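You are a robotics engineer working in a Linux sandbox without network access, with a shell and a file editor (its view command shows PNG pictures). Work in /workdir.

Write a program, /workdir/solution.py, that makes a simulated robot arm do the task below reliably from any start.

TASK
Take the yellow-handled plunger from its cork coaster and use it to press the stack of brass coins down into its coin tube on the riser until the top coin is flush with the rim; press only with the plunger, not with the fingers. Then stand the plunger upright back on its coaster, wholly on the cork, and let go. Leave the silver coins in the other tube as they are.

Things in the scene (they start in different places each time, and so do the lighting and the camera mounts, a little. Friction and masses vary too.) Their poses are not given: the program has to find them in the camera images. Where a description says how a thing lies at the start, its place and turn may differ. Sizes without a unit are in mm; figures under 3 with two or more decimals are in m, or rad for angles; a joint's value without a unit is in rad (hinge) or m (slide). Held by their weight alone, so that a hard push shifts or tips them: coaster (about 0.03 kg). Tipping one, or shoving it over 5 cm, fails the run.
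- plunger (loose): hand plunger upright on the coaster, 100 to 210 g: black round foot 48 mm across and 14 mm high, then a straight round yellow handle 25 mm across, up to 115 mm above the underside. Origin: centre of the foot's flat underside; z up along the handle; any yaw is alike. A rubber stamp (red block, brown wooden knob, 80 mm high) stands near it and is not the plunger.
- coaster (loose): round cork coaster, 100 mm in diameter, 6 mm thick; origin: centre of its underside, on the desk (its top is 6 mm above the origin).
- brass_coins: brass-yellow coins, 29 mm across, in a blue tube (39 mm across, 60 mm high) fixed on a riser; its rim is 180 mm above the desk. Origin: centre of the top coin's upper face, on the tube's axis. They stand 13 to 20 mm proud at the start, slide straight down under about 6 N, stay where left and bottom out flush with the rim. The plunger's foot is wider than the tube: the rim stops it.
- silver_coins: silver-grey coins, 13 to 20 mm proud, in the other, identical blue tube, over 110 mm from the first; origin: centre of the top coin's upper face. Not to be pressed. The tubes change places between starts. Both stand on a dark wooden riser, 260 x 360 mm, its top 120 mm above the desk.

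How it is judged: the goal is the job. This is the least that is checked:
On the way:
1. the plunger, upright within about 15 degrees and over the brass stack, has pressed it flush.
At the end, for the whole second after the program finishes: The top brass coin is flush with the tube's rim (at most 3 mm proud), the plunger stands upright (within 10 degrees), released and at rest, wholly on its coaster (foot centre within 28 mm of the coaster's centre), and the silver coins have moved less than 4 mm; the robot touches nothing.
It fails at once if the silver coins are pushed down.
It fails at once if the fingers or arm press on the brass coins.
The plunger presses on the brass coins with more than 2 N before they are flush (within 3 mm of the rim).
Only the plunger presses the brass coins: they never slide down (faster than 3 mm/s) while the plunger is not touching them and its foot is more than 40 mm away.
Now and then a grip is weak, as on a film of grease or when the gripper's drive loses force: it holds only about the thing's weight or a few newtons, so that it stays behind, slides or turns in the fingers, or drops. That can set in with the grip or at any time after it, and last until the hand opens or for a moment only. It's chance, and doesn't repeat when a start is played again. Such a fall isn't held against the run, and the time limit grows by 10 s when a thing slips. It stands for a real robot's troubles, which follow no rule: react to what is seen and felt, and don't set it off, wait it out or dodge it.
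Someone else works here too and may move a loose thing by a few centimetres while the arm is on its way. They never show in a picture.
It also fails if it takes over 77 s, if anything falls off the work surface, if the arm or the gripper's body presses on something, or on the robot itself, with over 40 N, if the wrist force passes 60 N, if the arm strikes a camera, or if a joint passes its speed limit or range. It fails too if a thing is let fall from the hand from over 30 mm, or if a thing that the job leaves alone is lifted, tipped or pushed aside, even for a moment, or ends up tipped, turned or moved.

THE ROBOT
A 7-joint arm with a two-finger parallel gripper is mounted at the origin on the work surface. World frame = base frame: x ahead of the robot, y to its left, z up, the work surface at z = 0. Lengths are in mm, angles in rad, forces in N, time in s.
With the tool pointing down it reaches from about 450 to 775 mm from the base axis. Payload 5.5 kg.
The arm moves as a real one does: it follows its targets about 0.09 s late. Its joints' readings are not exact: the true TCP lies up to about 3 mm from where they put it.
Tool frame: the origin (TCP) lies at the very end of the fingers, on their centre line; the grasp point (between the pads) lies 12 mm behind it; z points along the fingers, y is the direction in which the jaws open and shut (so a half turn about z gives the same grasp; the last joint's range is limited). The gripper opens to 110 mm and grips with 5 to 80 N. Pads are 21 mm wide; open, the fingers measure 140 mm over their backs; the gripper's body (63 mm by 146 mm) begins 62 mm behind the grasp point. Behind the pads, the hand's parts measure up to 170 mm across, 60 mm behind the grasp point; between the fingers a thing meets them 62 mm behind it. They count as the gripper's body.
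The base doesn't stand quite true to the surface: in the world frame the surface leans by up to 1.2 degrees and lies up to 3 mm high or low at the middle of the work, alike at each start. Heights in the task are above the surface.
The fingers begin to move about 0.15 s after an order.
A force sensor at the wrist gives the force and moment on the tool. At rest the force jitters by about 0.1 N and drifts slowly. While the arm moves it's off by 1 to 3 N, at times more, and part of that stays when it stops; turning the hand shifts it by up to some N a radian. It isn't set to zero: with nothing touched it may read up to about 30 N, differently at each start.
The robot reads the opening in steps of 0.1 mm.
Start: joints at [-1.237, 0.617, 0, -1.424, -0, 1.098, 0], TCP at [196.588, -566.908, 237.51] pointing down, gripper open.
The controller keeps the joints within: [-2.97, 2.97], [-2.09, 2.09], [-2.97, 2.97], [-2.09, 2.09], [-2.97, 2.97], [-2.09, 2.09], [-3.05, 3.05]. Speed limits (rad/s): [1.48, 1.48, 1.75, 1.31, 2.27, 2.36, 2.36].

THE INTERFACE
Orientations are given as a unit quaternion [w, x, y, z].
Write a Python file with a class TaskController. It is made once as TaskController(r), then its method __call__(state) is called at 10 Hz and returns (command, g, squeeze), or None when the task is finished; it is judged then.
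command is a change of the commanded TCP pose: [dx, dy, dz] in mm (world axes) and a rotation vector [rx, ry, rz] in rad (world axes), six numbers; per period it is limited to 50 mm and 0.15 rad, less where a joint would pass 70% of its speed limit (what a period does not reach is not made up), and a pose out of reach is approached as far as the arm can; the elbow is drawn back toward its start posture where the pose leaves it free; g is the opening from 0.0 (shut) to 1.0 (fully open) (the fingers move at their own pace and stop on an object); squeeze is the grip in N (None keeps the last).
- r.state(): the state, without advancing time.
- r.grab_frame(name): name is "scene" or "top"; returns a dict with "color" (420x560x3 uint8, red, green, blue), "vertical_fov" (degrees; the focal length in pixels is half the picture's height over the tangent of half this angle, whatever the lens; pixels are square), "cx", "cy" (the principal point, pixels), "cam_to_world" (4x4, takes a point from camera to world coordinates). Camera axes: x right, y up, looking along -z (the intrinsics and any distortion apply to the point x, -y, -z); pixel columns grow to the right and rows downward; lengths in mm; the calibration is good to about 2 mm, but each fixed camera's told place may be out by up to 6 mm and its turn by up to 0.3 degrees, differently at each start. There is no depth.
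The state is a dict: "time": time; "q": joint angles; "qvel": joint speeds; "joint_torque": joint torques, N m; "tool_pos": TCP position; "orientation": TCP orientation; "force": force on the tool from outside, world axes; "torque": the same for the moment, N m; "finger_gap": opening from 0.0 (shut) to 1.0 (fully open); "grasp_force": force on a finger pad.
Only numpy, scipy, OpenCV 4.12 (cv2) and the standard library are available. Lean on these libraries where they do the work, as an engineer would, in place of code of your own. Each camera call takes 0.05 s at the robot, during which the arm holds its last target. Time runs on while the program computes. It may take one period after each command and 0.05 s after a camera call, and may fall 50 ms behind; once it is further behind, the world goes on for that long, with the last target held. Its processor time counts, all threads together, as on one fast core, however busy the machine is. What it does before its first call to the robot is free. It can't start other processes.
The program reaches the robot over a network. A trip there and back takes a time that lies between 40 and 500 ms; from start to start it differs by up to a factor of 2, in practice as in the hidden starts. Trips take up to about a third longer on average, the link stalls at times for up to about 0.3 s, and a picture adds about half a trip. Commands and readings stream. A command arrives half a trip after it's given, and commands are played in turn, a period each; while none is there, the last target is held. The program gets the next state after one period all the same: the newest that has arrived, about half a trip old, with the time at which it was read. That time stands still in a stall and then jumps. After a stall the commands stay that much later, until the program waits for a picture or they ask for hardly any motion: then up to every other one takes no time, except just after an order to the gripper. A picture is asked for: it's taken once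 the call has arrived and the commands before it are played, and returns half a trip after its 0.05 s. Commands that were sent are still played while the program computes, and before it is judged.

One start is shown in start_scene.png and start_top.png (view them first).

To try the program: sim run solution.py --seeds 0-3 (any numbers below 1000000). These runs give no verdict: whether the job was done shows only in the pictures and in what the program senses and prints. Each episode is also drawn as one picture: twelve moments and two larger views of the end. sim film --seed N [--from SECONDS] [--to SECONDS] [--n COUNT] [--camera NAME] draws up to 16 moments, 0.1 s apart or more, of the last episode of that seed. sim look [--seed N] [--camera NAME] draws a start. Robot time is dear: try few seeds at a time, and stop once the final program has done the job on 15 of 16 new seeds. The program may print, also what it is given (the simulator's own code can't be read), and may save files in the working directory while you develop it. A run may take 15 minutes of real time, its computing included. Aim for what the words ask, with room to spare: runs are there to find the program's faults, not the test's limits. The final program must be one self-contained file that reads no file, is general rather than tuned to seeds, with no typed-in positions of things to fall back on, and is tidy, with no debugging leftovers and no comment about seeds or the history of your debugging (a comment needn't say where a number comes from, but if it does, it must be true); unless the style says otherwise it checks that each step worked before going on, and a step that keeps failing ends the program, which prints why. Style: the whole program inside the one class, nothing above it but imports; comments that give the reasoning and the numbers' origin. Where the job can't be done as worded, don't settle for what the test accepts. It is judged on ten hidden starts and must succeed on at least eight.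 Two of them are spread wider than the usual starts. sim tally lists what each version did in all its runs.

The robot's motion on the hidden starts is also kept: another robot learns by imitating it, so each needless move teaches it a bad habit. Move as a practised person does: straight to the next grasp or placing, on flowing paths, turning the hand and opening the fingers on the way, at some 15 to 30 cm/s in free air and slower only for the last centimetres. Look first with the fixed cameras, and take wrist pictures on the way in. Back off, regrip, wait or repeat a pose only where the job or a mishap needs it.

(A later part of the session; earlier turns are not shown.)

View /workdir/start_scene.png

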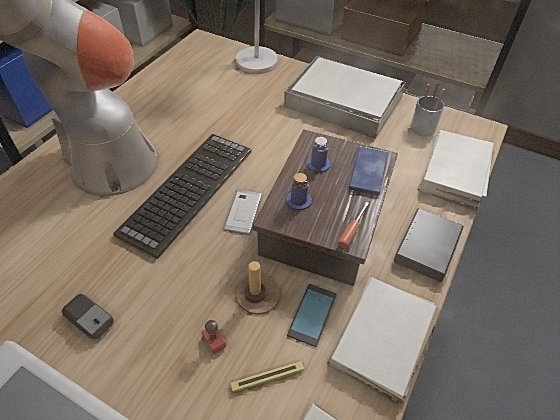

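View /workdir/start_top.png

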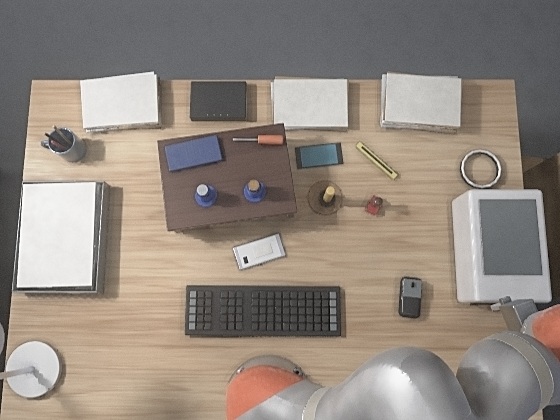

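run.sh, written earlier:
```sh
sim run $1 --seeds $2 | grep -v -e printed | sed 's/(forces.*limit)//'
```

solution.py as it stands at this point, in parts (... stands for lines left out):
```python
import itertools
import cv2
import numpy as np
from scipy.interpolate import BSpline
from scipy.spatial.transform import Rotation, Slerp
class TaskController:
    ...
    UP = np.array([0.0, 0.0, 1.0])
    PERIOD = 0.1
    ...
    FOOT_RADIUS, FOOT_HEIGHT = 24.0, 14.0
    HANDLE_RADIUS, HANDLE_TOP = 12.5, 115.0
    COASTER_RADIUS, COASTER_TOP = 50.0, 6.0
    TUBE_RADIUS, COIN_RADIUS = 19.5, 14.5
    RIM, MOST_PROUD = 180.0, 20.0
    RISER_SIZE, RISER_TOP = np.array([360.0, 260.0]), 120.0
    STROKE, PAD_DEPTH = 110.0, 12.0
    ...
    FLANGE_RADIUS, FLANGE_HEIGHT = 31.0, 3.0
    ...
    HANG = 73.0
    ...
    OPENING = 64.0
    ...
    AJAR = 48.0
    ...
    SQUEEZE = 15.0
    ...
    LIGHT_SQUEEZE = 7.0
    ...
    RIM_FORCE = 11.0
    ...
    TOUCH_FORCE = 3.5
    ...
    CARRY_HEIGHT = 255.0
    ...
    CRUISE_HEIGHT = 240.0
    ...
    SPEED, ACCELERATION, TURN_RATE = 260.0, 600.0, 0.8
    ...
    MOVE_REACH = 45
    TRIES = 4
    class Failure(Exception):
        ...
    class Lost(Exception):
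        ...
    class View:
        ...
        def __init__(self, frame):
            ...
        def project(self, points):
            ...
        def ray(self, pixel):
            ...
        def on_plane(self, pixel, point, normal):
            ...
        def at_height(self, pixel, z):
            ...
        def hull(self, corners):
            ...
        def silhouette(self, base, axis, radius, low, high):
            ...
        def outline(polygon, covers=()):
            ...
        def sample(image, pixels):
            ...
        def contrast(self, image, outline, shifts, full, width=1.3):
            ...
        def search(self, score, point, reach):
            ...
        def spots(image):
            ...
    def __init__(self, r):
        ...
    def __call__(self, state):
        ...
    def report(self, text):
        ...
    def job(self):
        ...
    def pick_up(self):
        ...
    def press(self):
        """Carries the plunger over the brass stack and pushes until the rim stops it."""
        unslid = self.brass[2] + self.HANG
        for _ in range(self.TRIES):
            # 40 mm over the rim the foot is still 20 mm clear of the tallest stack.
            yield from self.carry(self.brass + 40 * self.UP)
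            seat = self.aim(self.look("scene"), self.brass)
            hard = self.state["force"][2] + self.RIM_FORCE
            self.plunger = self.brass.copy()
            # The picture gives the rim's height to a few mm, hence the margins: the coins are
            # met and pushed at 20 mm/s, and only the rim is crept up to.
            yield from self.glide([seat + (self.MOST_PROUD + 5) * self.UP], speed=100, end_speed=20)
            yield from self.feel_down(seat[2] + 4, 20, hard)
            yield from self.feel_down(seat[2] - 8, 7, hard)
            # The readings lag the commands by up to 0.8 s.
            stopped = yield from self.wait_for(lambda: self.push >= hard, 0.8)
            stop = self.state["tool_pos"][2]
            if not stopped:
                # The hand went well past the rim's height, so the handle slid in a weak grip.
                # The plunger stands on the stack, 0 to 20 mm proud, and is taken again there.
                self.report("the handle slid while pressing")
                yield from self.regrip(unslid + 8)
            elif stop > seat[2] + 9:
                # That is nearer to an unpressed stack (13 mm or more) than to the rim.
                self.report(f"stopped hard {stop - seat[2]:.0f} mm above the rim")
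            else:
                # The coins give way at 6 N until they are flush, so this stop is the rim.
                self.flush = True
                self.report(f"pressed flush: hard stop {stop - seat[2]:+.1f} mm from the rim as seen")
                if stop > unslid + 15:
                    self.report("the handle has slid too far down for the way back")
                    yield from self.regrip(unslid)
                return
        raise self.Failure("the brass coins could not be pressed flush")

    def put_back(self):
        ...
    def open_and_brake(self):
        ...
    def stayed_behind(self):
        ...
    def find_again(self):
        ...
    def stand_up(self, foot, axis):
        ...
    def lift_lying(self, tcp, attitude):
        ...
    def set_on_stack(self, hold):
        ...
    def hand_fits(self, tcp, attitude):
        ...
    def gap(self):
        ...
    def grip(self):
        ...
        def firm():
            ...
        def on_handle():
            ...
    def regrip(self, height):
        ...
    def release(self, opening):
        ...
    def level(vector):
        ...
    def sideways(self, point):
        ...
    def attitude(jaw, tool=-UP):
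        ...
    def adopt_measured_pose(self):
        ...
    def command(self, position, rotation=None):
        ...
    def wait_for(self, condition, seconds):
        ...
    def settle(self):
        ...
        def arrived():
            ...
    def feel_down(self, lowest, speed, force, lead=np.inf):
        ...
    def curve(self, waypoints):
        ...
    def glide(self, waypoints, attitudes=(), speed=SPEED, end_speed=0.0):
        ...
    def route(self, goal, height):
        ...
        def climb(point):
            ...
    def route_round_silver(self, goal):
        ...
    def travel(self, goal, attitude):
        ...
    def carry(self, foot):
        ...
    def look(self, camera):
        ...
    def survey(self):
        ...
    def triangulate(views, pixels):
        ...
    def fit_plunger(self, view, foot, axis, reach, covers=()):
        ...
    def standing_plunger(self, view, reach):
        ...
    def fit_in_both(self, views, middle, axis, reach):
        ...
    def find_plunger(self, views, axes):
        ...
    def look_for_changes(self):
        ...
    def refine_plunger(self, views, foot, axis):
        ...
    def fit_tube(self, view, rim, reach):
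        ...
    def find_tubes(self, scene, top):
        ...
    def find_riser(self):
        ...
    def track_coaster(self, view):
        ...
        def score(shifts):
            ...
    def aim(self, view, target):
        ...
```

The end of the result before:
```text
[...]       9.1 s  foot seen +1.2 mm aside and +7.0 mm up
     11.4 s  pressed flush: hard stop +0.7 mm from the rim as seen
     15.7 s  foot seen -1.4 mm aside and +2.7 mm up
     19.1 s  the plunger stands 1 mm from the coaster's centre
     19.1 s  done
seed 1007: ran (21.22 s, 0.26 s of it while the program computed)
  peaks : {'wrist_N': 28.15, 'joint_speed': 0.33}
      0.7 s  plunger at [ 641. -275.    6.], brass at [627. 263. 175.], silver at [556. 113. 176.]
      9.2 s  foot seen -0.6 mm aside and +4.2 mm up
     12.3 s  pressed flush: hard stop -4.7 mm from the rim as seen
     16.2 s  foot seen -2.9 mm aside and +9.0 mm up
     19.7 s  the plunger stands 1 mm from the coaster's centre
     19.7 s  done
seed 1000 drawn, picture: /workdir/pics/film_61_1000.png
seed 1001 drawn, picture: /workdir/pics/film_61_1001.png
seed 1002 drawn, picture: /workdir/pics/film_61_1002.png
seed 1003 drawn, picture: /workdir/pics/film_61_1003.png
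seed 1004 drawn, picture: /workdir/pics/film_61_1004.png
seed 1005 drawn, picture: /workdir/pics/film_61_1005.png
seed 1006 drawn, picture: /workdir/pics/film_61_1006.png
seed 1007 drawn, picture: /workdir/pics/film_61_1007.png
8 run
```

```bash
cd /workdir; cat > v7.py <<'E'
import sys,glob,cv2,numpy as np
T=[]
for s in range(int(sys.argv[1]),int(sys.argv[2])+1):
    im=cv2.imread(sorted(glob.glob('pics/film_*_%d.png'%s))[-1])
    t=cv2.resize(im[775:1085,790:1040],None,fx=1.9,fy=1.9,interpolation=cv2.INTER_CUBIC); cv2.putText(t,str(s),(5,22),0,.7,(0,0,255),2); T.append(t)
cv2.imwrite('m.png',np.vstack([np.hstack(T[i:i+4]) for i in range(0,len(T),4)]))
E
python3 v7.py 1000 1007; sed -n 1,62p solution.py; sed -n 478,665p solution.py
```

View /workdir/m.png

```text
import itertools

import cv2
import numpy as np
from scipy.interpolate import BSpline
from scipy.spatial.transform import Rotation, Slerp


class TaskController:
    """Presses the brass coins flush with the plunger and stands it back on its coaster.

    The job is one generator that yields a command per period. Both fixed cameras find the
    things at the start. After that the arm hides them from the top camera, so the scene camera
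    takes one look before each of the three descents, where the hand has to slow down anyway.
    The desk leans, so contacts are ended by the wrist force and not at computed heights.
    Lengths are in mm, forces in N, times in s.
    """

    UP = np.array([0.0, 0.0, 1.0])
    PERIOD = 0.1

    # Sizes from the task.
    FOOT_RADIUS, FOOT_HEIGHT = 24.0, 14.0
    HANDLE_RADIUS, HANDLE_TOP = 12.5, 115.0
    COASTER_RADIUS, COASTER_TOP = 50.0, 6.0
    TUBE_RADIUS, COIN_RADIUS = 19.5, 14.5
    RIM, MOST_PROUD = 180.0, 20.0
    RISER_SIZE, RISER_TOP = np.array([360.0, 260.0]), 120.0
    STROKE, PAD_DEPTH = 110.0, 12.0
    # Each tube stands on a blue flange; its size is estimated from the pictures.
    FLANGE_RADIUS, FLANGE_HEIGHT = 31.0, 3.0

    # Fingertips this far above the foot's underside: the plunger hangs below the pads, 42 mm of
    # handle can slide before it is lost, and the hand's body stays 30 mm above a nearby riser.
    HANG = 73.0
    # About 20 mm of room on each side of the handle, yet the fingers stay over the coaster.
    OPENING = 64.0
    # Enough to free a handle that the jaws have centred; a moved coaster may be near the stamp.
    AJAR = 48.0
    # The handle was measured to slide in the pads at about twice the squeeze. That caps the
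    # force on the stiff rim near 30 N (limit 60) while the news of the contact is on its way.
    SQUEEZE = 15.0
    # The same cap, halved for the last millimetres of setting down.
    LIGHT_SQUEEZE = 7.0
    # Between the 6 N that moves the coins and the 30 N at which the handle slides.
    RIM_FORCE = 11.0
    # Above the 3 N by which the force reading may be off while the arm moves.
    TOUCH_FORCE = 3.5

    # The foot crosses high enough to clear the coins (200) even after the longest slide.
    CARRY_HEIGHT = 255.0
    # The empty fingers only have to clear the coins.
    CRUISE_HEIGHT = 240.0
    # 0.06 g hardly adds to the load on the grip. These rates keep the joints below the 70 %
    # of their speed limits at which commands are cut short.
    SPEED, ACCELERATION, TURN_RATE = 260.0, 600.0, 0.8
    # How far to look, in pixels, for a thing that someone may have moved: about 90 mm.
    MOVE_REACH = 45
    TRIES = 4

    class Failure(Exception):
        """A step cannot be done; the text says why."""
        yield from self.grip()

    def release(self, opening):
        self.holding = False
        self.opening = opening
        if not (yield from self.wait_for(lambda: self.gap() > self.AJAR - 10, 3.0)):
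            raise self.Failure("the fingers do not open")

    # ------------------------------------------------------------------ motion

    @staticmethod
    def level(vector):
        return np.r_[vector[:2], 0] / np.linalg.norm(vector[:2])

    def sideways(self, point):
        """The direction in which turning the base moves a point."""
        return np.cross(self.UP, self.level(point))

    @staticmethod
    def attitude(jaw, tool=-UP):
        return Rotation.from_matrix(np.column_stack([np.cross(jaw, tool), jaw, tool]))

    def adopt_measured_pose(self):
        self.position = np.array(self.state["tool_pos"], float)
        self.rotation = Rotation.from_quat(self.state["orientation"], scalar_first=True)

    def command(self, position, rotation=None):
        """One period's command. Fingers that close up on nothing have lost the plunger."""
        rotation = self.rotation if rotation is None else rotation
        self.last_step = position - self.position
        turn = (rotation * self.rotation.inv()).as_rotvec()
        self.position, self.rotation = position, rotation
        yield np.r_[self.last_step, turn], self.opening / self.STROKE, self.squeeze
        if self.holding and self.gap() < 1.5 * self.HANDLE_RADIUS:
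            raise self.Lost("the plunger has left the fingers")

    def wait_for(self, condition, seconds):
        for _ in range(round(seconds / self.PERIOD)):
            if condition():
                return True
            yield from self.command(self.position)
        return condition()

    def settle(self):
        """Checks that a wide turn of the hand has arrived, as a joint's limit may cut it short."""
        def arrived():
            actual = Rotation.from_quat(self.state["orientation"], scalar_first=True)
            return (np.linalg.norm(self.state["tool_pos"] - self.position) < 0.5
                    and (actual * self.rotation.inv()).magnitude() < 0.01)

        for _ in range(self.TRIES):
            if (yield from self.wait_for(arrived, 1.2)):
                return
            position, rotation = self.position, self.rotation
            self.adopt_measured_pose()
            yield from self.glide([position], [rotation], speed=80)
        raise self.Failure("the arm does not reach its pose")

    def feel_down(self, lowest, speed, force, lead=np.inf):
        """Descends until the upward force is felt or the target is at `lowest`.

        The target stays within `lead` of the arm's last known place.
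        """
        while self.push < force and self.position[2] > lowest:
            z = max(self.position[2] - speed * self.PERIOD, self.state["tool_pos"][2] - lead)
            yield from self.command(np.r_[self.position[:2], z])

    def curve(self, waypoints):
        """A smooth curve from the hand to the last waypoint that rounds off the others."""
        control = np.vstack([self.position, *waypoints])
        degree = min(2, len(waypoints))
        knots = np.r_[[0] * degree, np.linspace(0, 1, len(control) - degree + 1), [1] * degree]
        return BSpline(knots, control, degree)(np.linspace(0, 1, 150))

    def glide(self, waypoints, attitudes=(), speed=SPEED, end_speed=0.0):
        """Follows the curve within speed and acceleration, turning through the attitudes on the way."""
        points = self.curve(waypoints)
        legs = np.diff(points, axis=0)
        # The tiny terms keep a move or a turn of zero length from dividing by zero.
        lengths = np.linalg.norm(legs, axis=1) + 1e-6
        run = np.r_[0, np.cumsum(lengths)]
        bend = np.linalg.norm(np.diff(legs / lengths[:, None], axis=0), axis=1) / lengths[1:] + 1e-9
        keys = Rotation.concatenate([self.rotation, *(attitudes or [self.rotation])])
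        turned = np.r_[0, np.cumsum((keys[1:] * keys[:-1].inv()).magnitude() + 1e-9)]
        attitude_at = Slerp(turned / turned[-1], keys)
        # A wide turn on a short way sets the pace, and takes half a second to get up to it.
        pace = self.TURN_RATE * run[-1] / turned[-1]
        speed, acceleration = min(speed, pace), min(self.ACCELERATION, 2 * pace)
        # The squared speed allowed at each point, and then what can be reached from every other.
        allowed = np.r_[0, np.minimum(speed ** 2, acceleration / bend), end_speed ** 2]
        speeds = np.sqrt((allowed + 2 * acceleration * np.abs(run[:, None] - run)).min(axis=1))
        times = np.r_[0, np.cumsum(2 * lengths / (speeds[1:] + speeds[:-1]))]
        for time in np.linspace(0, times[-1], int(times[-1] / self.PERIOD) + 2)[1:]:
            position = np.array([np.interp(time, times, column) for column in points.T])
            yield from self.command(position, attitude_at(np.interp(time, times, run) / run[-1]))

    def route(self, goal, height):
        """Waypoints up to the crossing height, and waypoints from there down to the goal."""
        height = max(height, goal[2] + 15)

        def climb(point):
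            # A second waypoint on a long climb keeps its lower half upright, clear of the riser.
            top = np.r_[point[:2], height]
            return [point + 15 * self.UP, top] if height - point[2] > 110 else [top]

        rising = climb(self.position) if self.position[2] < height - 10 else []
        return rising, climb(goal)[::-1] + [goal]

    def route_round_silver(self, goal):
        """A plunger that fell on the silver coins would push them down, so the way bows round them."""
        height = self.CARRY_HEIGHT + self.HANG
        rising, falling = self.route(goal, height)
        side = np.cross(self.UP, self.level(goal - self.position))
        abreast = np.r_[self.silver[:2], height] + side * (side @ (goal - self.silver))
        bows = [[abreast + sign * width * side] for width in range(10, 200, 10) for sign in (1, -1)]
        for bow in [[]] + bows:
            points = self.curve(rising + bow + falling)[:, :2]
            # 20 mm of air between the foot and the tube, and no bow to inside the arm's reach.
            air = np.linalg.norm(points - self.silver[:2], axis=1).min() - self.FOOT_RADIUS - self.TUBE_RADIUS
            radii = np.linalg.norm(points, axis=1)
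            if air > 20 and (not bow or radii.min() >= min(450, radii[0], radii[-1])):
                return rising + bow + falling
        return rising + falling

    def travel(self, goal, attitude):
        """Moves the empty hand to the goal and turns it on the way."""
        if np.linalg.norm((goal - self.position)[:2]) < 30 and goal[2] < self.position[2]:
            waypoints = [np.r_[goal[:2], self.position[2]], goal]
        else:
            # After a fall the plunger may stand on the riser, or have to be reached past the tubes.
            height = self.CRUISE_HEIGHT if self.riser is None else self.CARRY_HEIGHT + self.HANG
            rising, falling = self.route(goal, height)
            waypoints = rising + falling
        yield from self.glide(waypoints, [attitude])

    def carry(self, foot):
        """Takes the plunger's foot to a place, ready for a picture."""
        goal = foot + self.HANG * self.UP
        if np.linalg.norm((goal - self.position)[:2]) < 40:
            waypoints = [np.r_[self.position[:2], goal[2]], goal]
        else:
            waypoints = self.route_round_silver(goal)
        yield from self.glide(waypoints, [self.attitude(self.jaw)])
        # The arm trails by about a period, and the picture has to show it where it ends.
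        yield from self.command(self.position)

    # ------------------------------------------------------------------ seeing

    def look(self, camera):
        view = self.View(self.robot.grab_frame(camera))
        if camera in self.first:
            view.eye = self.first[camera].eye
        self.state = self.robot.state()
        return view

    def survey(self):
        """Finds the plunger and both tubes, and makes the two cameras agree."""
        for _ in range(self.TRIES):
            views = scene, top = self.look("scene"), self.look("top")
            score, _, _, pixels = self.find_plunger(views, [self.UP])
            tubes = self.find_tubes(scene, top)
            # In trial pictures the plunger scored 1.5 or more and other yellow things under 1.
            if score > 1.1 and tubes is not None:
                break
        else:
            raise self.Failure("a brass and a silver stack are not both to be seen" if tubes is None
                               else "the plunger is not to be seen")
        # The cameras' errors are independent and of like size, so their mean is the best guess.
        feet = [view.at_height(pixel, self.COASTER_TOP) for view, pixel in zip(views, pixels)]
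        rims = [np.mean([view.at_height(pixel, self.RIM) for view, pixel in zip(views, tube)], axis=0)
                for tube in tubes]
        self.plunger = np.mean(feet, axis=0)
        self.coaster = self.plunger.copy()
        # Shifting each camera onto that mean lets it work alone later. The rims' heights as the
        # scene camera then sees them take in the desk's lean.
        for view, foot in zip(views, feet):
            view.eye = view.eye + self.plunger - foot
        self.brass, self.silver = (scene.on_plane(tube[0], rim, self.level(rim - scene.eye))
                                   for tube, rim in zip(tubes, rims))
        self.brass_pixels = tubes[0]
        # With the plunger wiped out, the yellow that is left belongs to the background.
        for view in views:
            plunger = view.silhouette(self.plunger, self.UP, self.FOOT_RADIUS, 0, self.HANDLE_TOP)
            cv2.fillConvexPoly(view.yellow, plunger.astype(np.int32), 0)
        self.first = {"scene": scene, "top": top}
        # With the jaws across its line of sight, the scene camera sees between the fingers.
        across = np.cross(self.level((self.plunger + self.brass) / 2 - scene.eye), self.UP)
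        self.jaw = across * np.copysign(1, across @ self.rotation.apply([0, 1, 0]))
```

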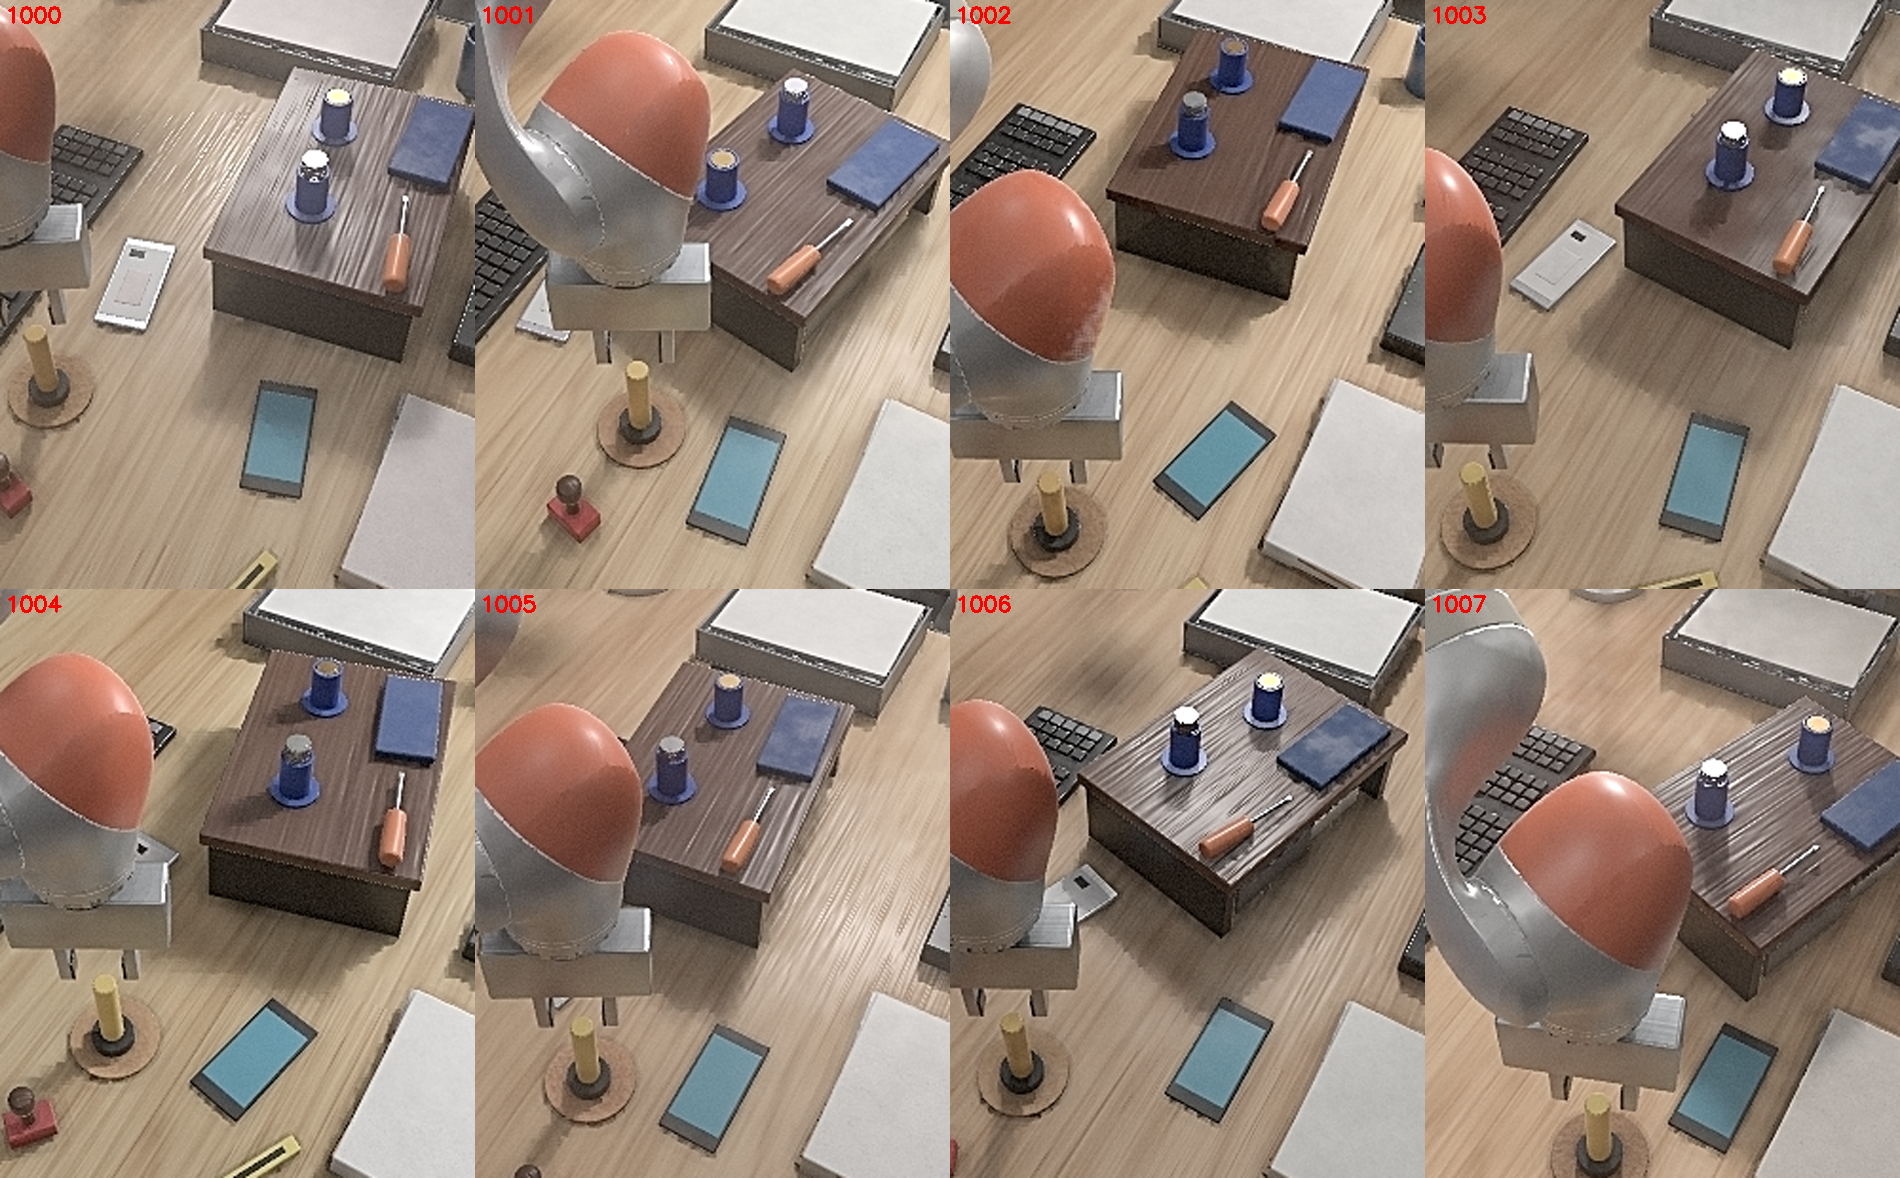

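```bash
cd /workdir; python3 - <<'E'
s=open('solution.py').read()
a="""            yield from self.feel_down(seat[2] - 8, 7, hard)
"""
assert a in s
s=s.replace(a,"""            # 12 mm is far beyond that error, yet a sliding handle cannot jam between palm and rim.
            yield from self.feel_down(seat[2] - 12, 7, hard)
""")
open('solution.py','w').write(s)
E
sh run.sh solution.py 2000-2007 | grep -v drawn; sh run.sh solution.py 2008-2015 | grep -v drawn; sed -i 's/im\[775:1085,790:1040\],None,fx=1.9,fy=1.9/im[765:1115,765:1035],None,fx=1.5,fy=1.5/' v7.py; python3 v7.py 2000 2015
```

View /workdir/m.png

```text
seed 2000: ran (19.42 s, 0.28 s of it while the program computed)
  peaks : {'wrist_N': 35.04, 'joint_speed': 0.3}
      0.7 s  plunger at [ 502. -215.    6.], brass at [503. 187. 175.], silver at [515. 328. 174.]
      8.5 s  foot seen +2.3 mm aside and +1.0 mm up
     11.1 s  pressed flush: hard stop -1.8 mm from the rim as seen
     14.5 s  foot seen +2.0 mm aside and +5.9 mm up
     17.9 s  the plunger stands 1 mm from the coaster's centre
     17.9 s  done
seed 2001: ran (18.17 s, 0.16 s of it while the program computed)
  peaks : {'wrist_N': 31.94, 'joint_speed': 0.28}
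      0.6 s  plunger at [ 499. -327.    6.], brass at [581. 109. 178.], silver at [535. 256. 178.]
      8.0 s  foot seen +4.8 mm aside and +8.6 mm up
     10.0 s  pressed flush: hard stop +2.6 mm from the rim as seen
     13.6 s  foot seen +1.3 mm aside and +3.3 mm up
     16.8 s  the plunger stands 1 mm from the coaster's centre
     16.8 s  done
seed 2002: ran (24.3 s, 0.33 s of it while the program computed)
  peaks : {'wrist_N': 28.27, 'joint_speed': 0.29}
      0.7 s  plunger at [ 483. -283.    6.], brass at [482. 243. 178.], silver at [483. 115. 178.]
      5.5 s  the plunger has left the fingers
     12.9 s  foot seen +2.5 mm aside and +7.2 mm up
     15.3 s  pressed flush: hard stop -0.3 mm from the rim as seen
     19.6 s  foot seen -1.1 mm aside and +3.7 mm up
     22.8 s  the plunger stands 0 mm from the coaster's centre
     22.8 s  done
seed 2003: ran (18.98 s, 0.28 s of it while the program computed)
  peaks : {'wrist_N': 29.07, 'joint_speed': 0.44}
      0.5 s  plunger at [ 442. -262.    6.], brass at [545. 244. 177.], silver at [554.  96. 178.]
      8.1 s  foot seen -1.0 mm aside and +4.9 mm up
     10.6 s  pressed flush: hard stop -1.5 mm from the rim as seen
     14.5 s  foot seen -3.8 mm aside and +2.8 mm up
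     17.6 s  the plunger stands 0 mm from the coaster's centre
     17.6 s  done
seed 2004: ran (27.52 s, 0.25 s of it while the program computed)
  peaks : {'wrist_N': 28.93, 'joint_speed': 0.3}
      0.8 s  plunger at [ 503. -206.    6.], brass at [557. 222. 175.], silver at [602.  85. 177.]
      9.3 s  foot seen -0.1 mm aside and -25.5 mm up
     13.7 s  the handle slid while pressing
     16.2 s  foot seen -2.4 mm aside and +0.7 mm up
     18.9 s  pressed flush: hard stop -3.4 mm from the rim as seen
     22.7 s  foot seen +0.9 mm aside and +5.1 mm up
     26.1 s  the plunger stands 1 mm from the coaster's centre
     26.1 s  done
seed 2005: ran (18.47 s, 0.21 s of it while the program computed)
  peaks : {'wrist_N': 34.4, 'joint_speed': 0.28}
      0.6 s  plunger at [ 529. -317.    6.], brass at [534.  49. 178.], silver at [504. 214. 178.]
      7.7 s  foot seen +0.3 mm aside and +4.2 mm up
     10.1 s  pressed flush: hard stop -0.7 mm from the rim as seen
     13.2 s  foot seen -0.2 mm aside and +1.9 mm up
     17.0 s  the plunger stands 1 mm from the coaster's centre
     17.0 s  done
seed 2006: ran (19.78 s, 0.19 s of it while the program computed)
  peaks : {'wrist_N': 35.29, 'joint_speed': 0.3}
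      0.6 s  plunger at [ 559. -152.    6.], brass at [519. 306. 176.], silver at [500. 159. 176.]
      8.7 s  foot seen +1.7 mm aside and +3.1 mm up
     11.3 s  pressed flush: hard stop -1.3 mm from the rim as seen
     15.0 s  foot seen +3.7 mm aside and +6.0 mm up
     18.4 s  the plunger stands 2 mm from the coaster's centre
     18.4 s  done
seed 2007: ran (17.07 s, 0.19 s of it while the program computed)
  peaks : {'wrist_N': 28.5, 'joint_speed': 0.28}
      0.5 s  plunger at [ 526. -279.    6.], brass at [496.  63. 178.], silver at [568. 192. 178.]
      7.5 s  foot seen -0.8 mm aside and +6.4 mm up
      9.5 s  pressed flush: hard stop +1.9 mm from the rim as seen
     12.6 s  foot seen -1.2 mm aside and +4.1 mm up
     15.7 s  the plunger stands 1 mm from the coaster's centre
     15.7 s  done
8 run
seed 2008: ran (18.86 s, 0.24 s of it while the program computed)
  peaks : {'wrist_N': 32.65, 'joint_speed': 0.31}
      0.5 s  plunger at [ 470. -273.    6.], brass at [499. 251. 177.], silver at [568.  94. 178.]
      8.2 s  foot seen -0.4 mm aside and +5.0 mm up
     10.7 s  pressed flush: hard stop -1.6 mm from the rim as seen
     14.5 s  foot seen -3.3 mm aside and +3.7 mm up
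     17.4 s  the plunger stands 2 mm from the coaster's centre
     17.4 s  done
seed 2009: ran (21.24 s, 0.24 s of it while the program computed)
  peaks : {'wrist_N': 29.68, 'joint_speed': 0.29}
      0.7 s  plunger at [ 473. -266.    6.], brass at [536. 294. 176.], silver at [507. 165. 177.]
      9.1 s  foot seen -1.2 mm aside and +3.1 mm up
     11.9 s  pressed flush: hard stop -3.4 mm from the rim as seen
     16.3 s  foot seen -5.1 mm aside and +4.6 mm up
     19.8 s  the plunger stands 1 mm from the coaster's centre
     19.8 s  done
seed 2010: ran (19.02 s, 0.21 s of it while the program computed)
  peaks : {'wrist_N': 33.52, 'joint_speed': 0.35}
      0.6 s  plunger at [ 644. -283.    6.], brass at [591. 186. 178.], silver at [591. 343. 178.]
      8.8 s  foot seen -1.5 mm aside and +7.6 mm up
     11.1 s  pressed flush: hard stop +0.3 mm from the rim as seen
     14.7 s  foot seen -2.3 mm aside and +5.7 mm up
     17.6 s  the plunger stands 1 mm from the coaster's centre
     17.6 s  done
seed 2011: ran (18.02 s, 0.22 s of it while the program computed)
  peaks : {'wrist_N': 28.54, 'joint_speed': 0.39}
      0.7 s  plunger at [ 417. -227.    6.], brass at [631.  83. 179.], silver at [663. 240. 179.]
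      7.9 s  foot seen +2.8 mm aside and +6.0 mm up
     10.0 s  pressed flush: hard stop +2.7 mm from the rim as seen
     13.3 s  foot seen +1.5 mm aside and +4.8 mm up
     16.6 s  the plunger stands 2 mm from the coaster's centre
     16.6 s  done
seed 2012: ran (19.42 s, 0.2 s of it while the program computed)
  peaks : {'wrist_N': 29.77, 'joint_speed': 0.31}
      0.8 s  plunger at [ 427. -310.    6.], brass at [510. 158. 176.], silver at [500. 328. 175.]
      8.4 s  foot seen +3.5 mm aside and +5.7 mm up
     10.6 s  pressed flush: hard stop +1.6 mm from the rim as seen
     14.3 s  foot seen -1.1 mm aside and +3.0 mm up
     17.9 s  the plunger stands 1 mm from the coaster's centre
     17.9 s  done
seed 2013: ran (19.18 s, 0.23 s of it while the program computed)
  peaks : {'wrist_N': 27.85, 'joint_speed': 0.53}
      0.6 s  plunger at [ 496. -285.    6.], brass at [629. 175. 178.], silver at [622.  37. 178.]
      8.5 s  foot seen +0.1 mm aside and +6.2 mm up
     10.8 s  pressed flush: hard stop +0.3 mm from the rim as seen
     14.5 s  foot seen -1.8 mm aside and +2.5 mm up
     17.7 s  the plunger stands 1 mm from the coaster's centre
     17.7 s  done
seed 2014: ran (24.76 s, 0.29 s of it while the program computed)
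  peaks : {'wrist_N': 33.47, 'joint_speed': 0.28}
      0.6 s  plunger at [ 583. -305.    6.], brass at [513. 297. 176.], silver at [491. 140. 178.]
      5.7 s  the plunger has left the fingers
     13.3 s  foot seen -0.9 mm aside and +5.7 mm up
     15.9 s  pressed flush: hard stop -1.9 mm from the rim as seen
     20.2 s  foot seen -4.1 mm aside and +3.9 mm up
     23.3 s  the plunger stands 1 mm from the coaster's centre
     23.3 s  done
seed 2015: ran (19.09 s, 0.23 s of it while the program computed)
  peaks : {'wrist_N': 33.73, 'joint_speed': 0.29}
      0.5 s  plunger at [ 627. -170.    6.], brass at [524. 184. 176.], silver at [496. 327. 175.]
      8.1 s  foot seen +1.8 mm aside and +1.3 mm up
     11.3 s  pressed flush: hard stop -6.1 mm from the rim as seen
     14.6 s  foot seen -0.4 mm aside and +8.1 mm up
     17.7 s  the plunger stands 1 mm from the coaster's centre
     17.7 s  done
8 run
```

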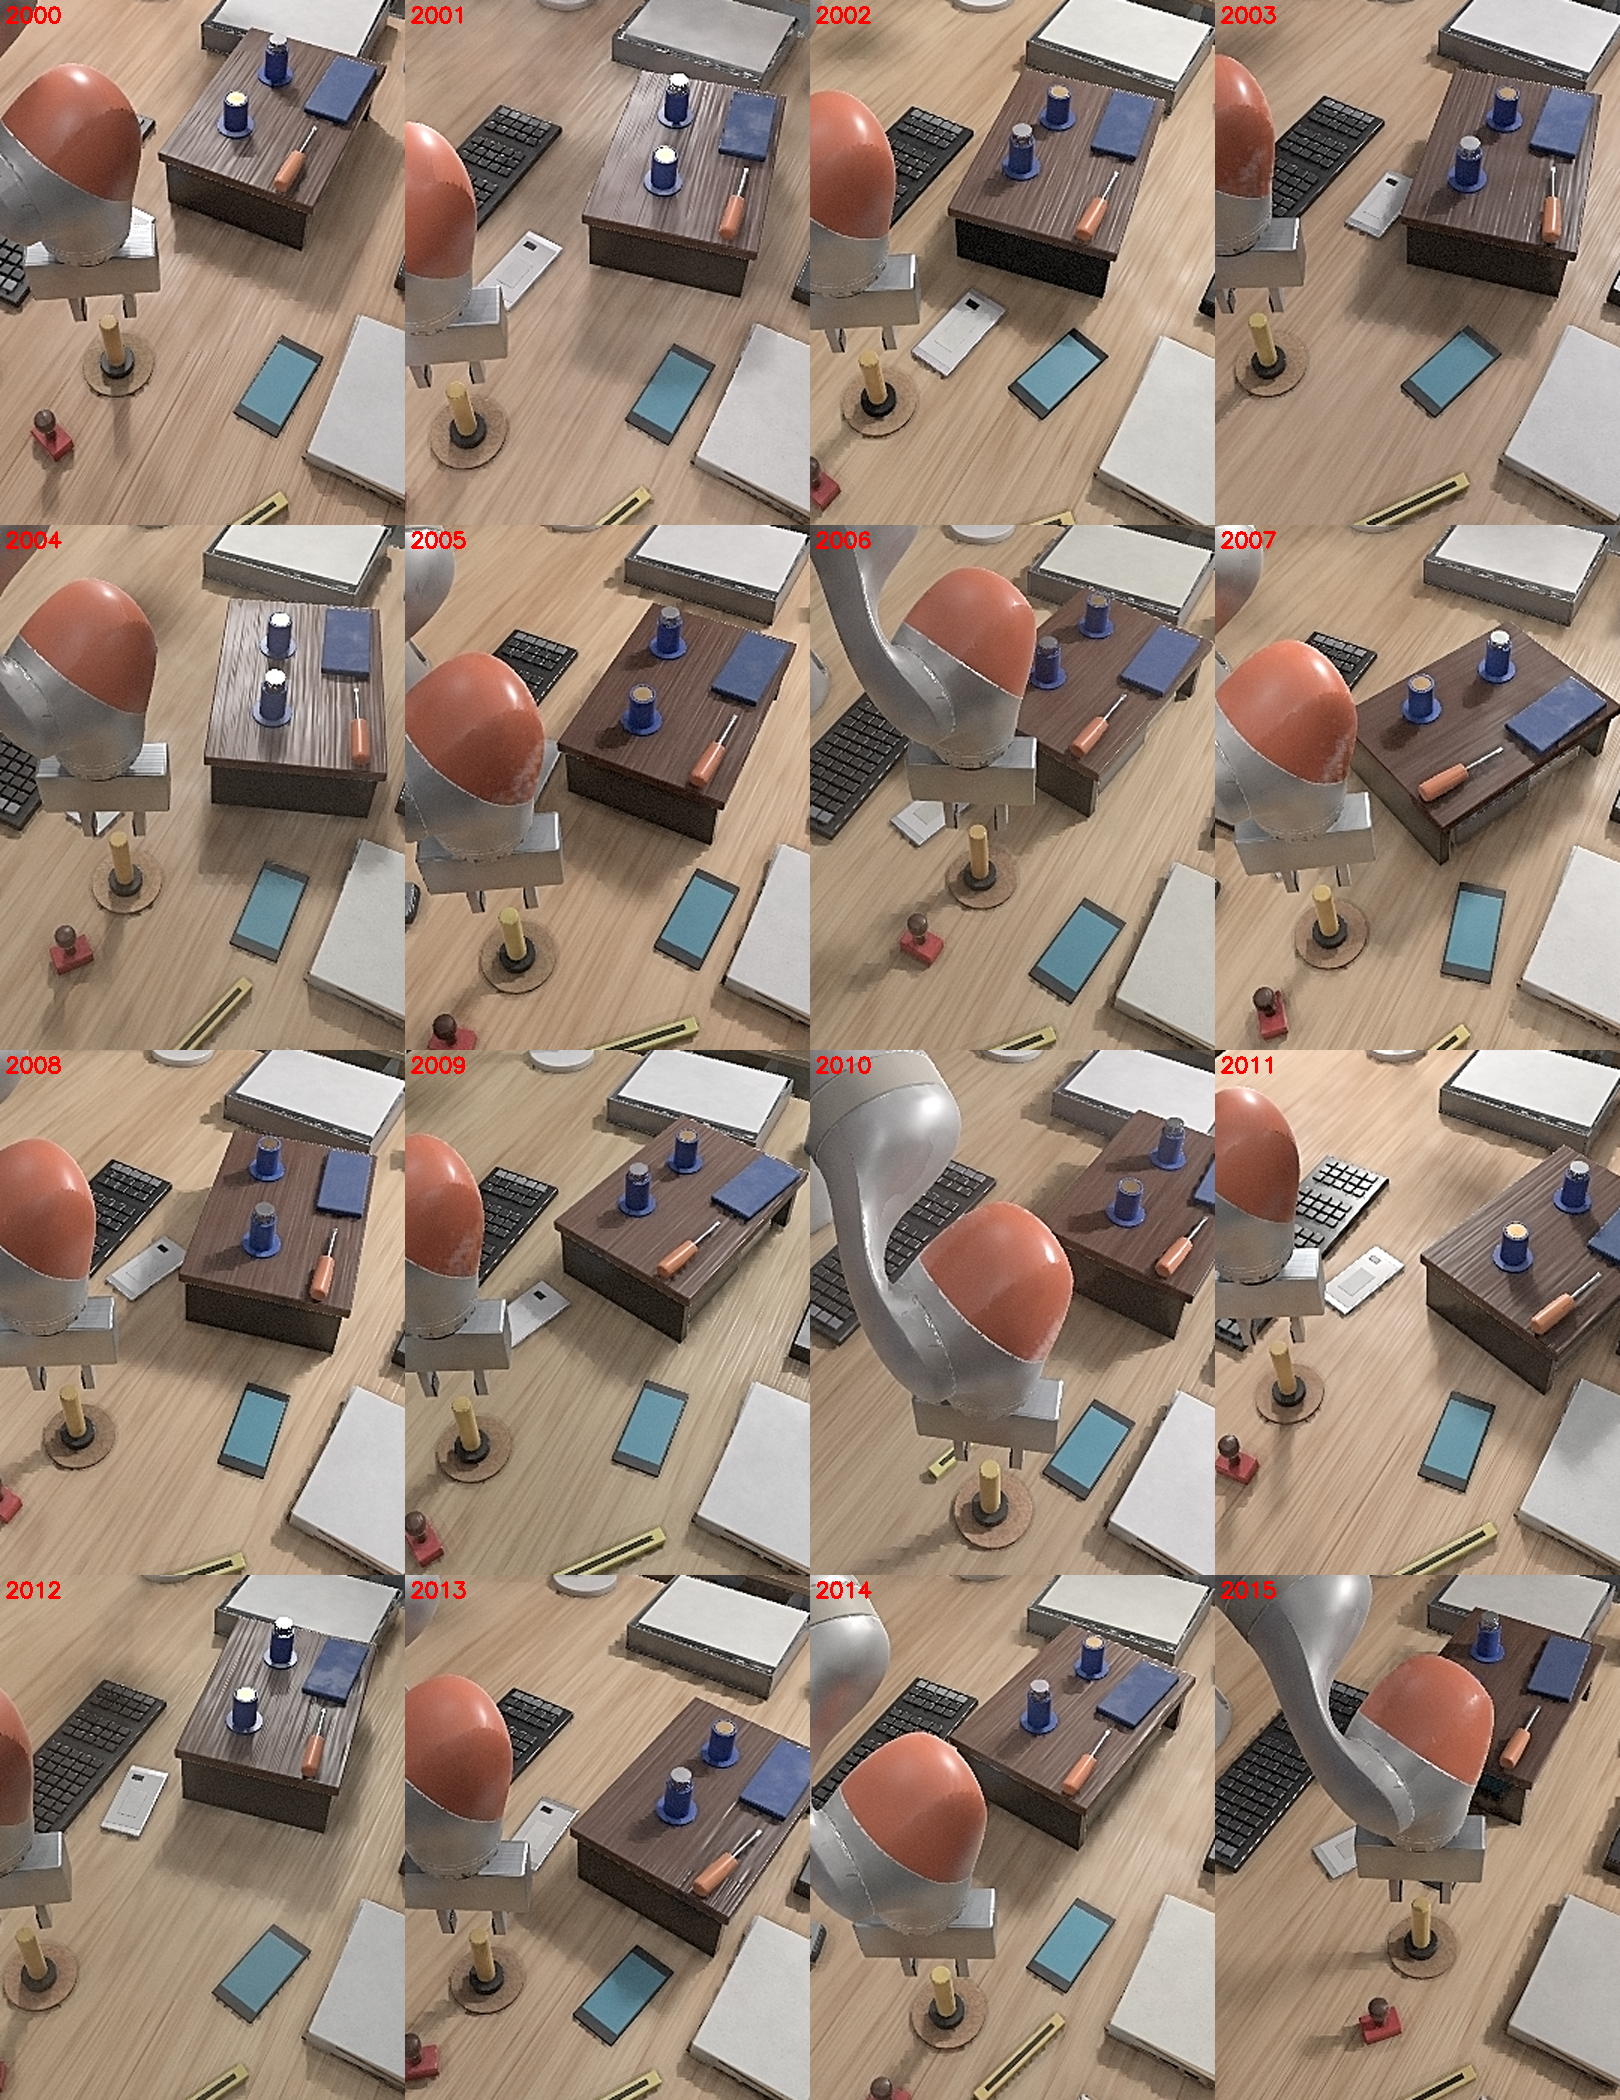

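```bash
cd /workdir; f=$(sim film --seed 2015 --from 11.6 --to 13.1 --n 4 --camera scene | sed 's/.*picture: //'); python3 -c "
import cv2;i=cv2.imread('$f');print(i.shape);cv2.imwrite('pics/check.png',cv2.resize(i,None,fx=1.6,fy=1.6,interpolation=cv2.INTER_CUBIC))"; sim tally; mkdir -p scratch; mv t?.py v?.py view.py perc.py exp.py probe.py dev.py common.py program.py *.txt run.sh m*.png q data scratch/; rm -rf __pycache__; ls
```

View /workdir/pics/check.png

```text
(900, 1200, 3)
versions 1-1: 2 runs
version 2, probe.py: 18 runs, on seeds 2-19; peak wrist force 0 N, highest fall 0 mm, largest shift of a thing to be left alone 0 mm
version 3, exp.py: 2 runs, on seeds 0-1; peak wrist force 36 N, highest fall 0 mm, largest shift of a thing to be left alone 0 mm
version 4, dev.py: 6 runs, on seeds 2-7; peak wrist force 34 N, highest fall 0 mm, largest shift of a thing to be left alone 0 mm
version 5, dev.py: 2 runs, on seeds 8-9; peak wrist force 31 N, highest fall 194 mm, largest shift of a thing to be left alone 0 mm
version 6, dev.py: 10 runs, on seeds 10-19; peak wrist force 33 N, highest fall 0 mm, largest shift of a thing to be left alone 0 mm
version 7, dev.py: 1 runs, on seeds 9; peak wrist force 32 N, highest fall 181 mm, largest shift of a thing to be left alone 0 mm
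version 8, dev.py: 4 runs, on seeds 20-23; peak wrist force 30 N, highest fall 194 mm, largest shift of a thing to be left alone 0 mm
version 9, dev.py: 5 runs, on seeds 21,24-27; peak wrist force 36 N, highest fall 227 mm, largest shift of a thing to be left alone 0 mm
version 10, dev.py: 2 runs, on seeds 21,24; peak wrist force 35 N, highest fall 194 mm, largest shift of a thing to be left alone 0 mm
version 11, dev.py: 1 runs, on seeds 21; peak wrist force 35 N, highest fall 194 mm, largest shift of a thing to be left alone 0 mm
version 12, solution.py: 8 runs, on seeds 1000-1007; peak wrist force 34 N, highest fall 0 mm, largest shift of a thing to be left alone 0 mm
version 13, solution.py as it stands: 16 runs, on seeds 2000-2015; peak wrist force 35 N, highest fall 0 mm, largest shift of a thing to be left alone 0 mm
pics
scratch
solution.py
start_scene.png
start_top.png
```

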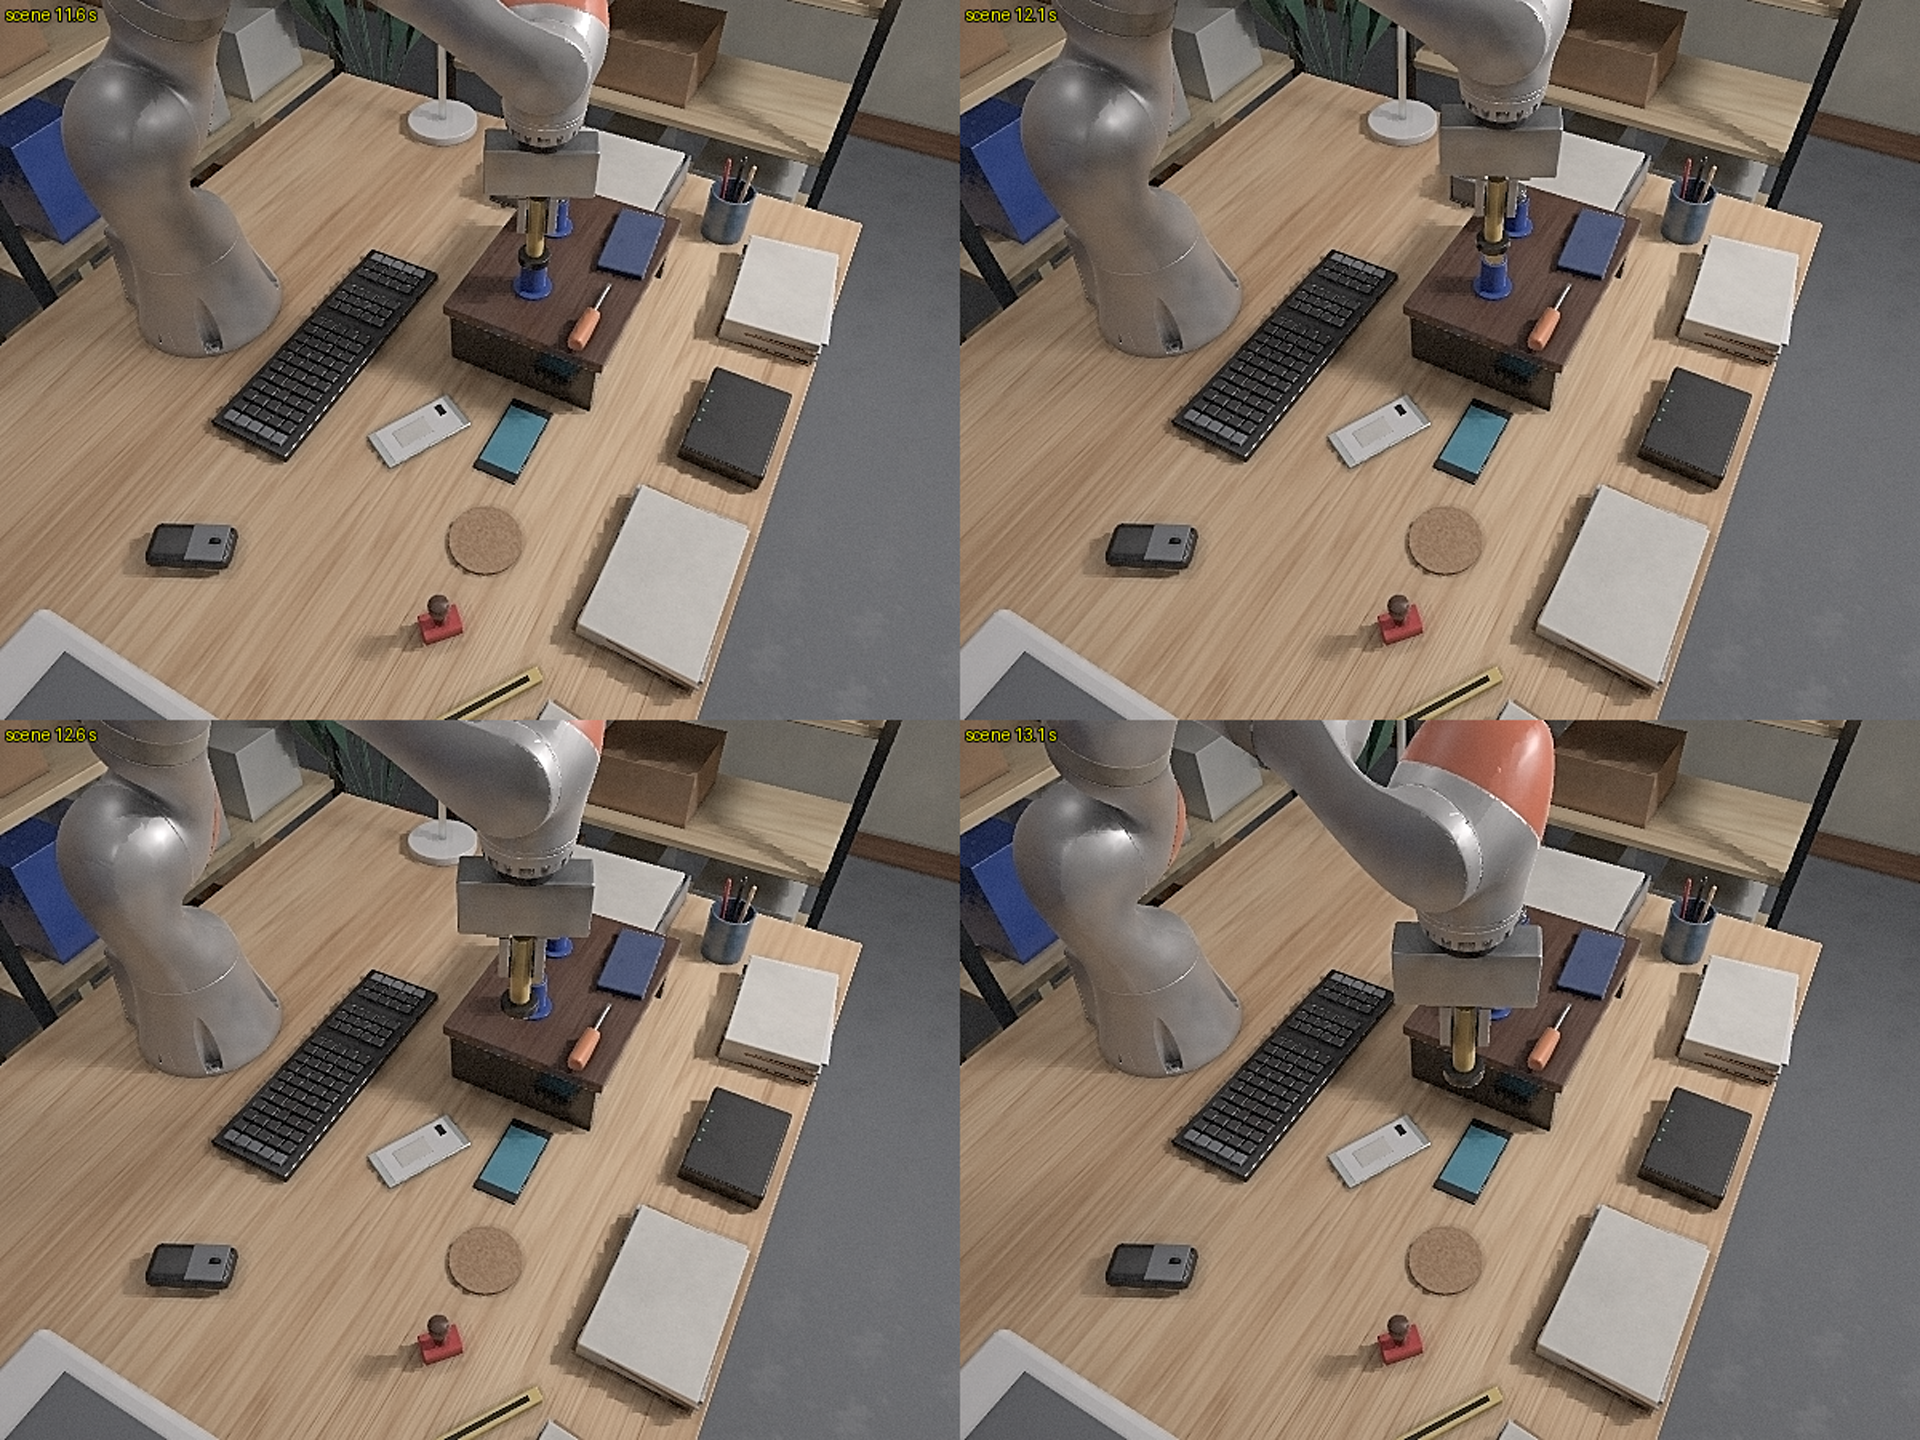

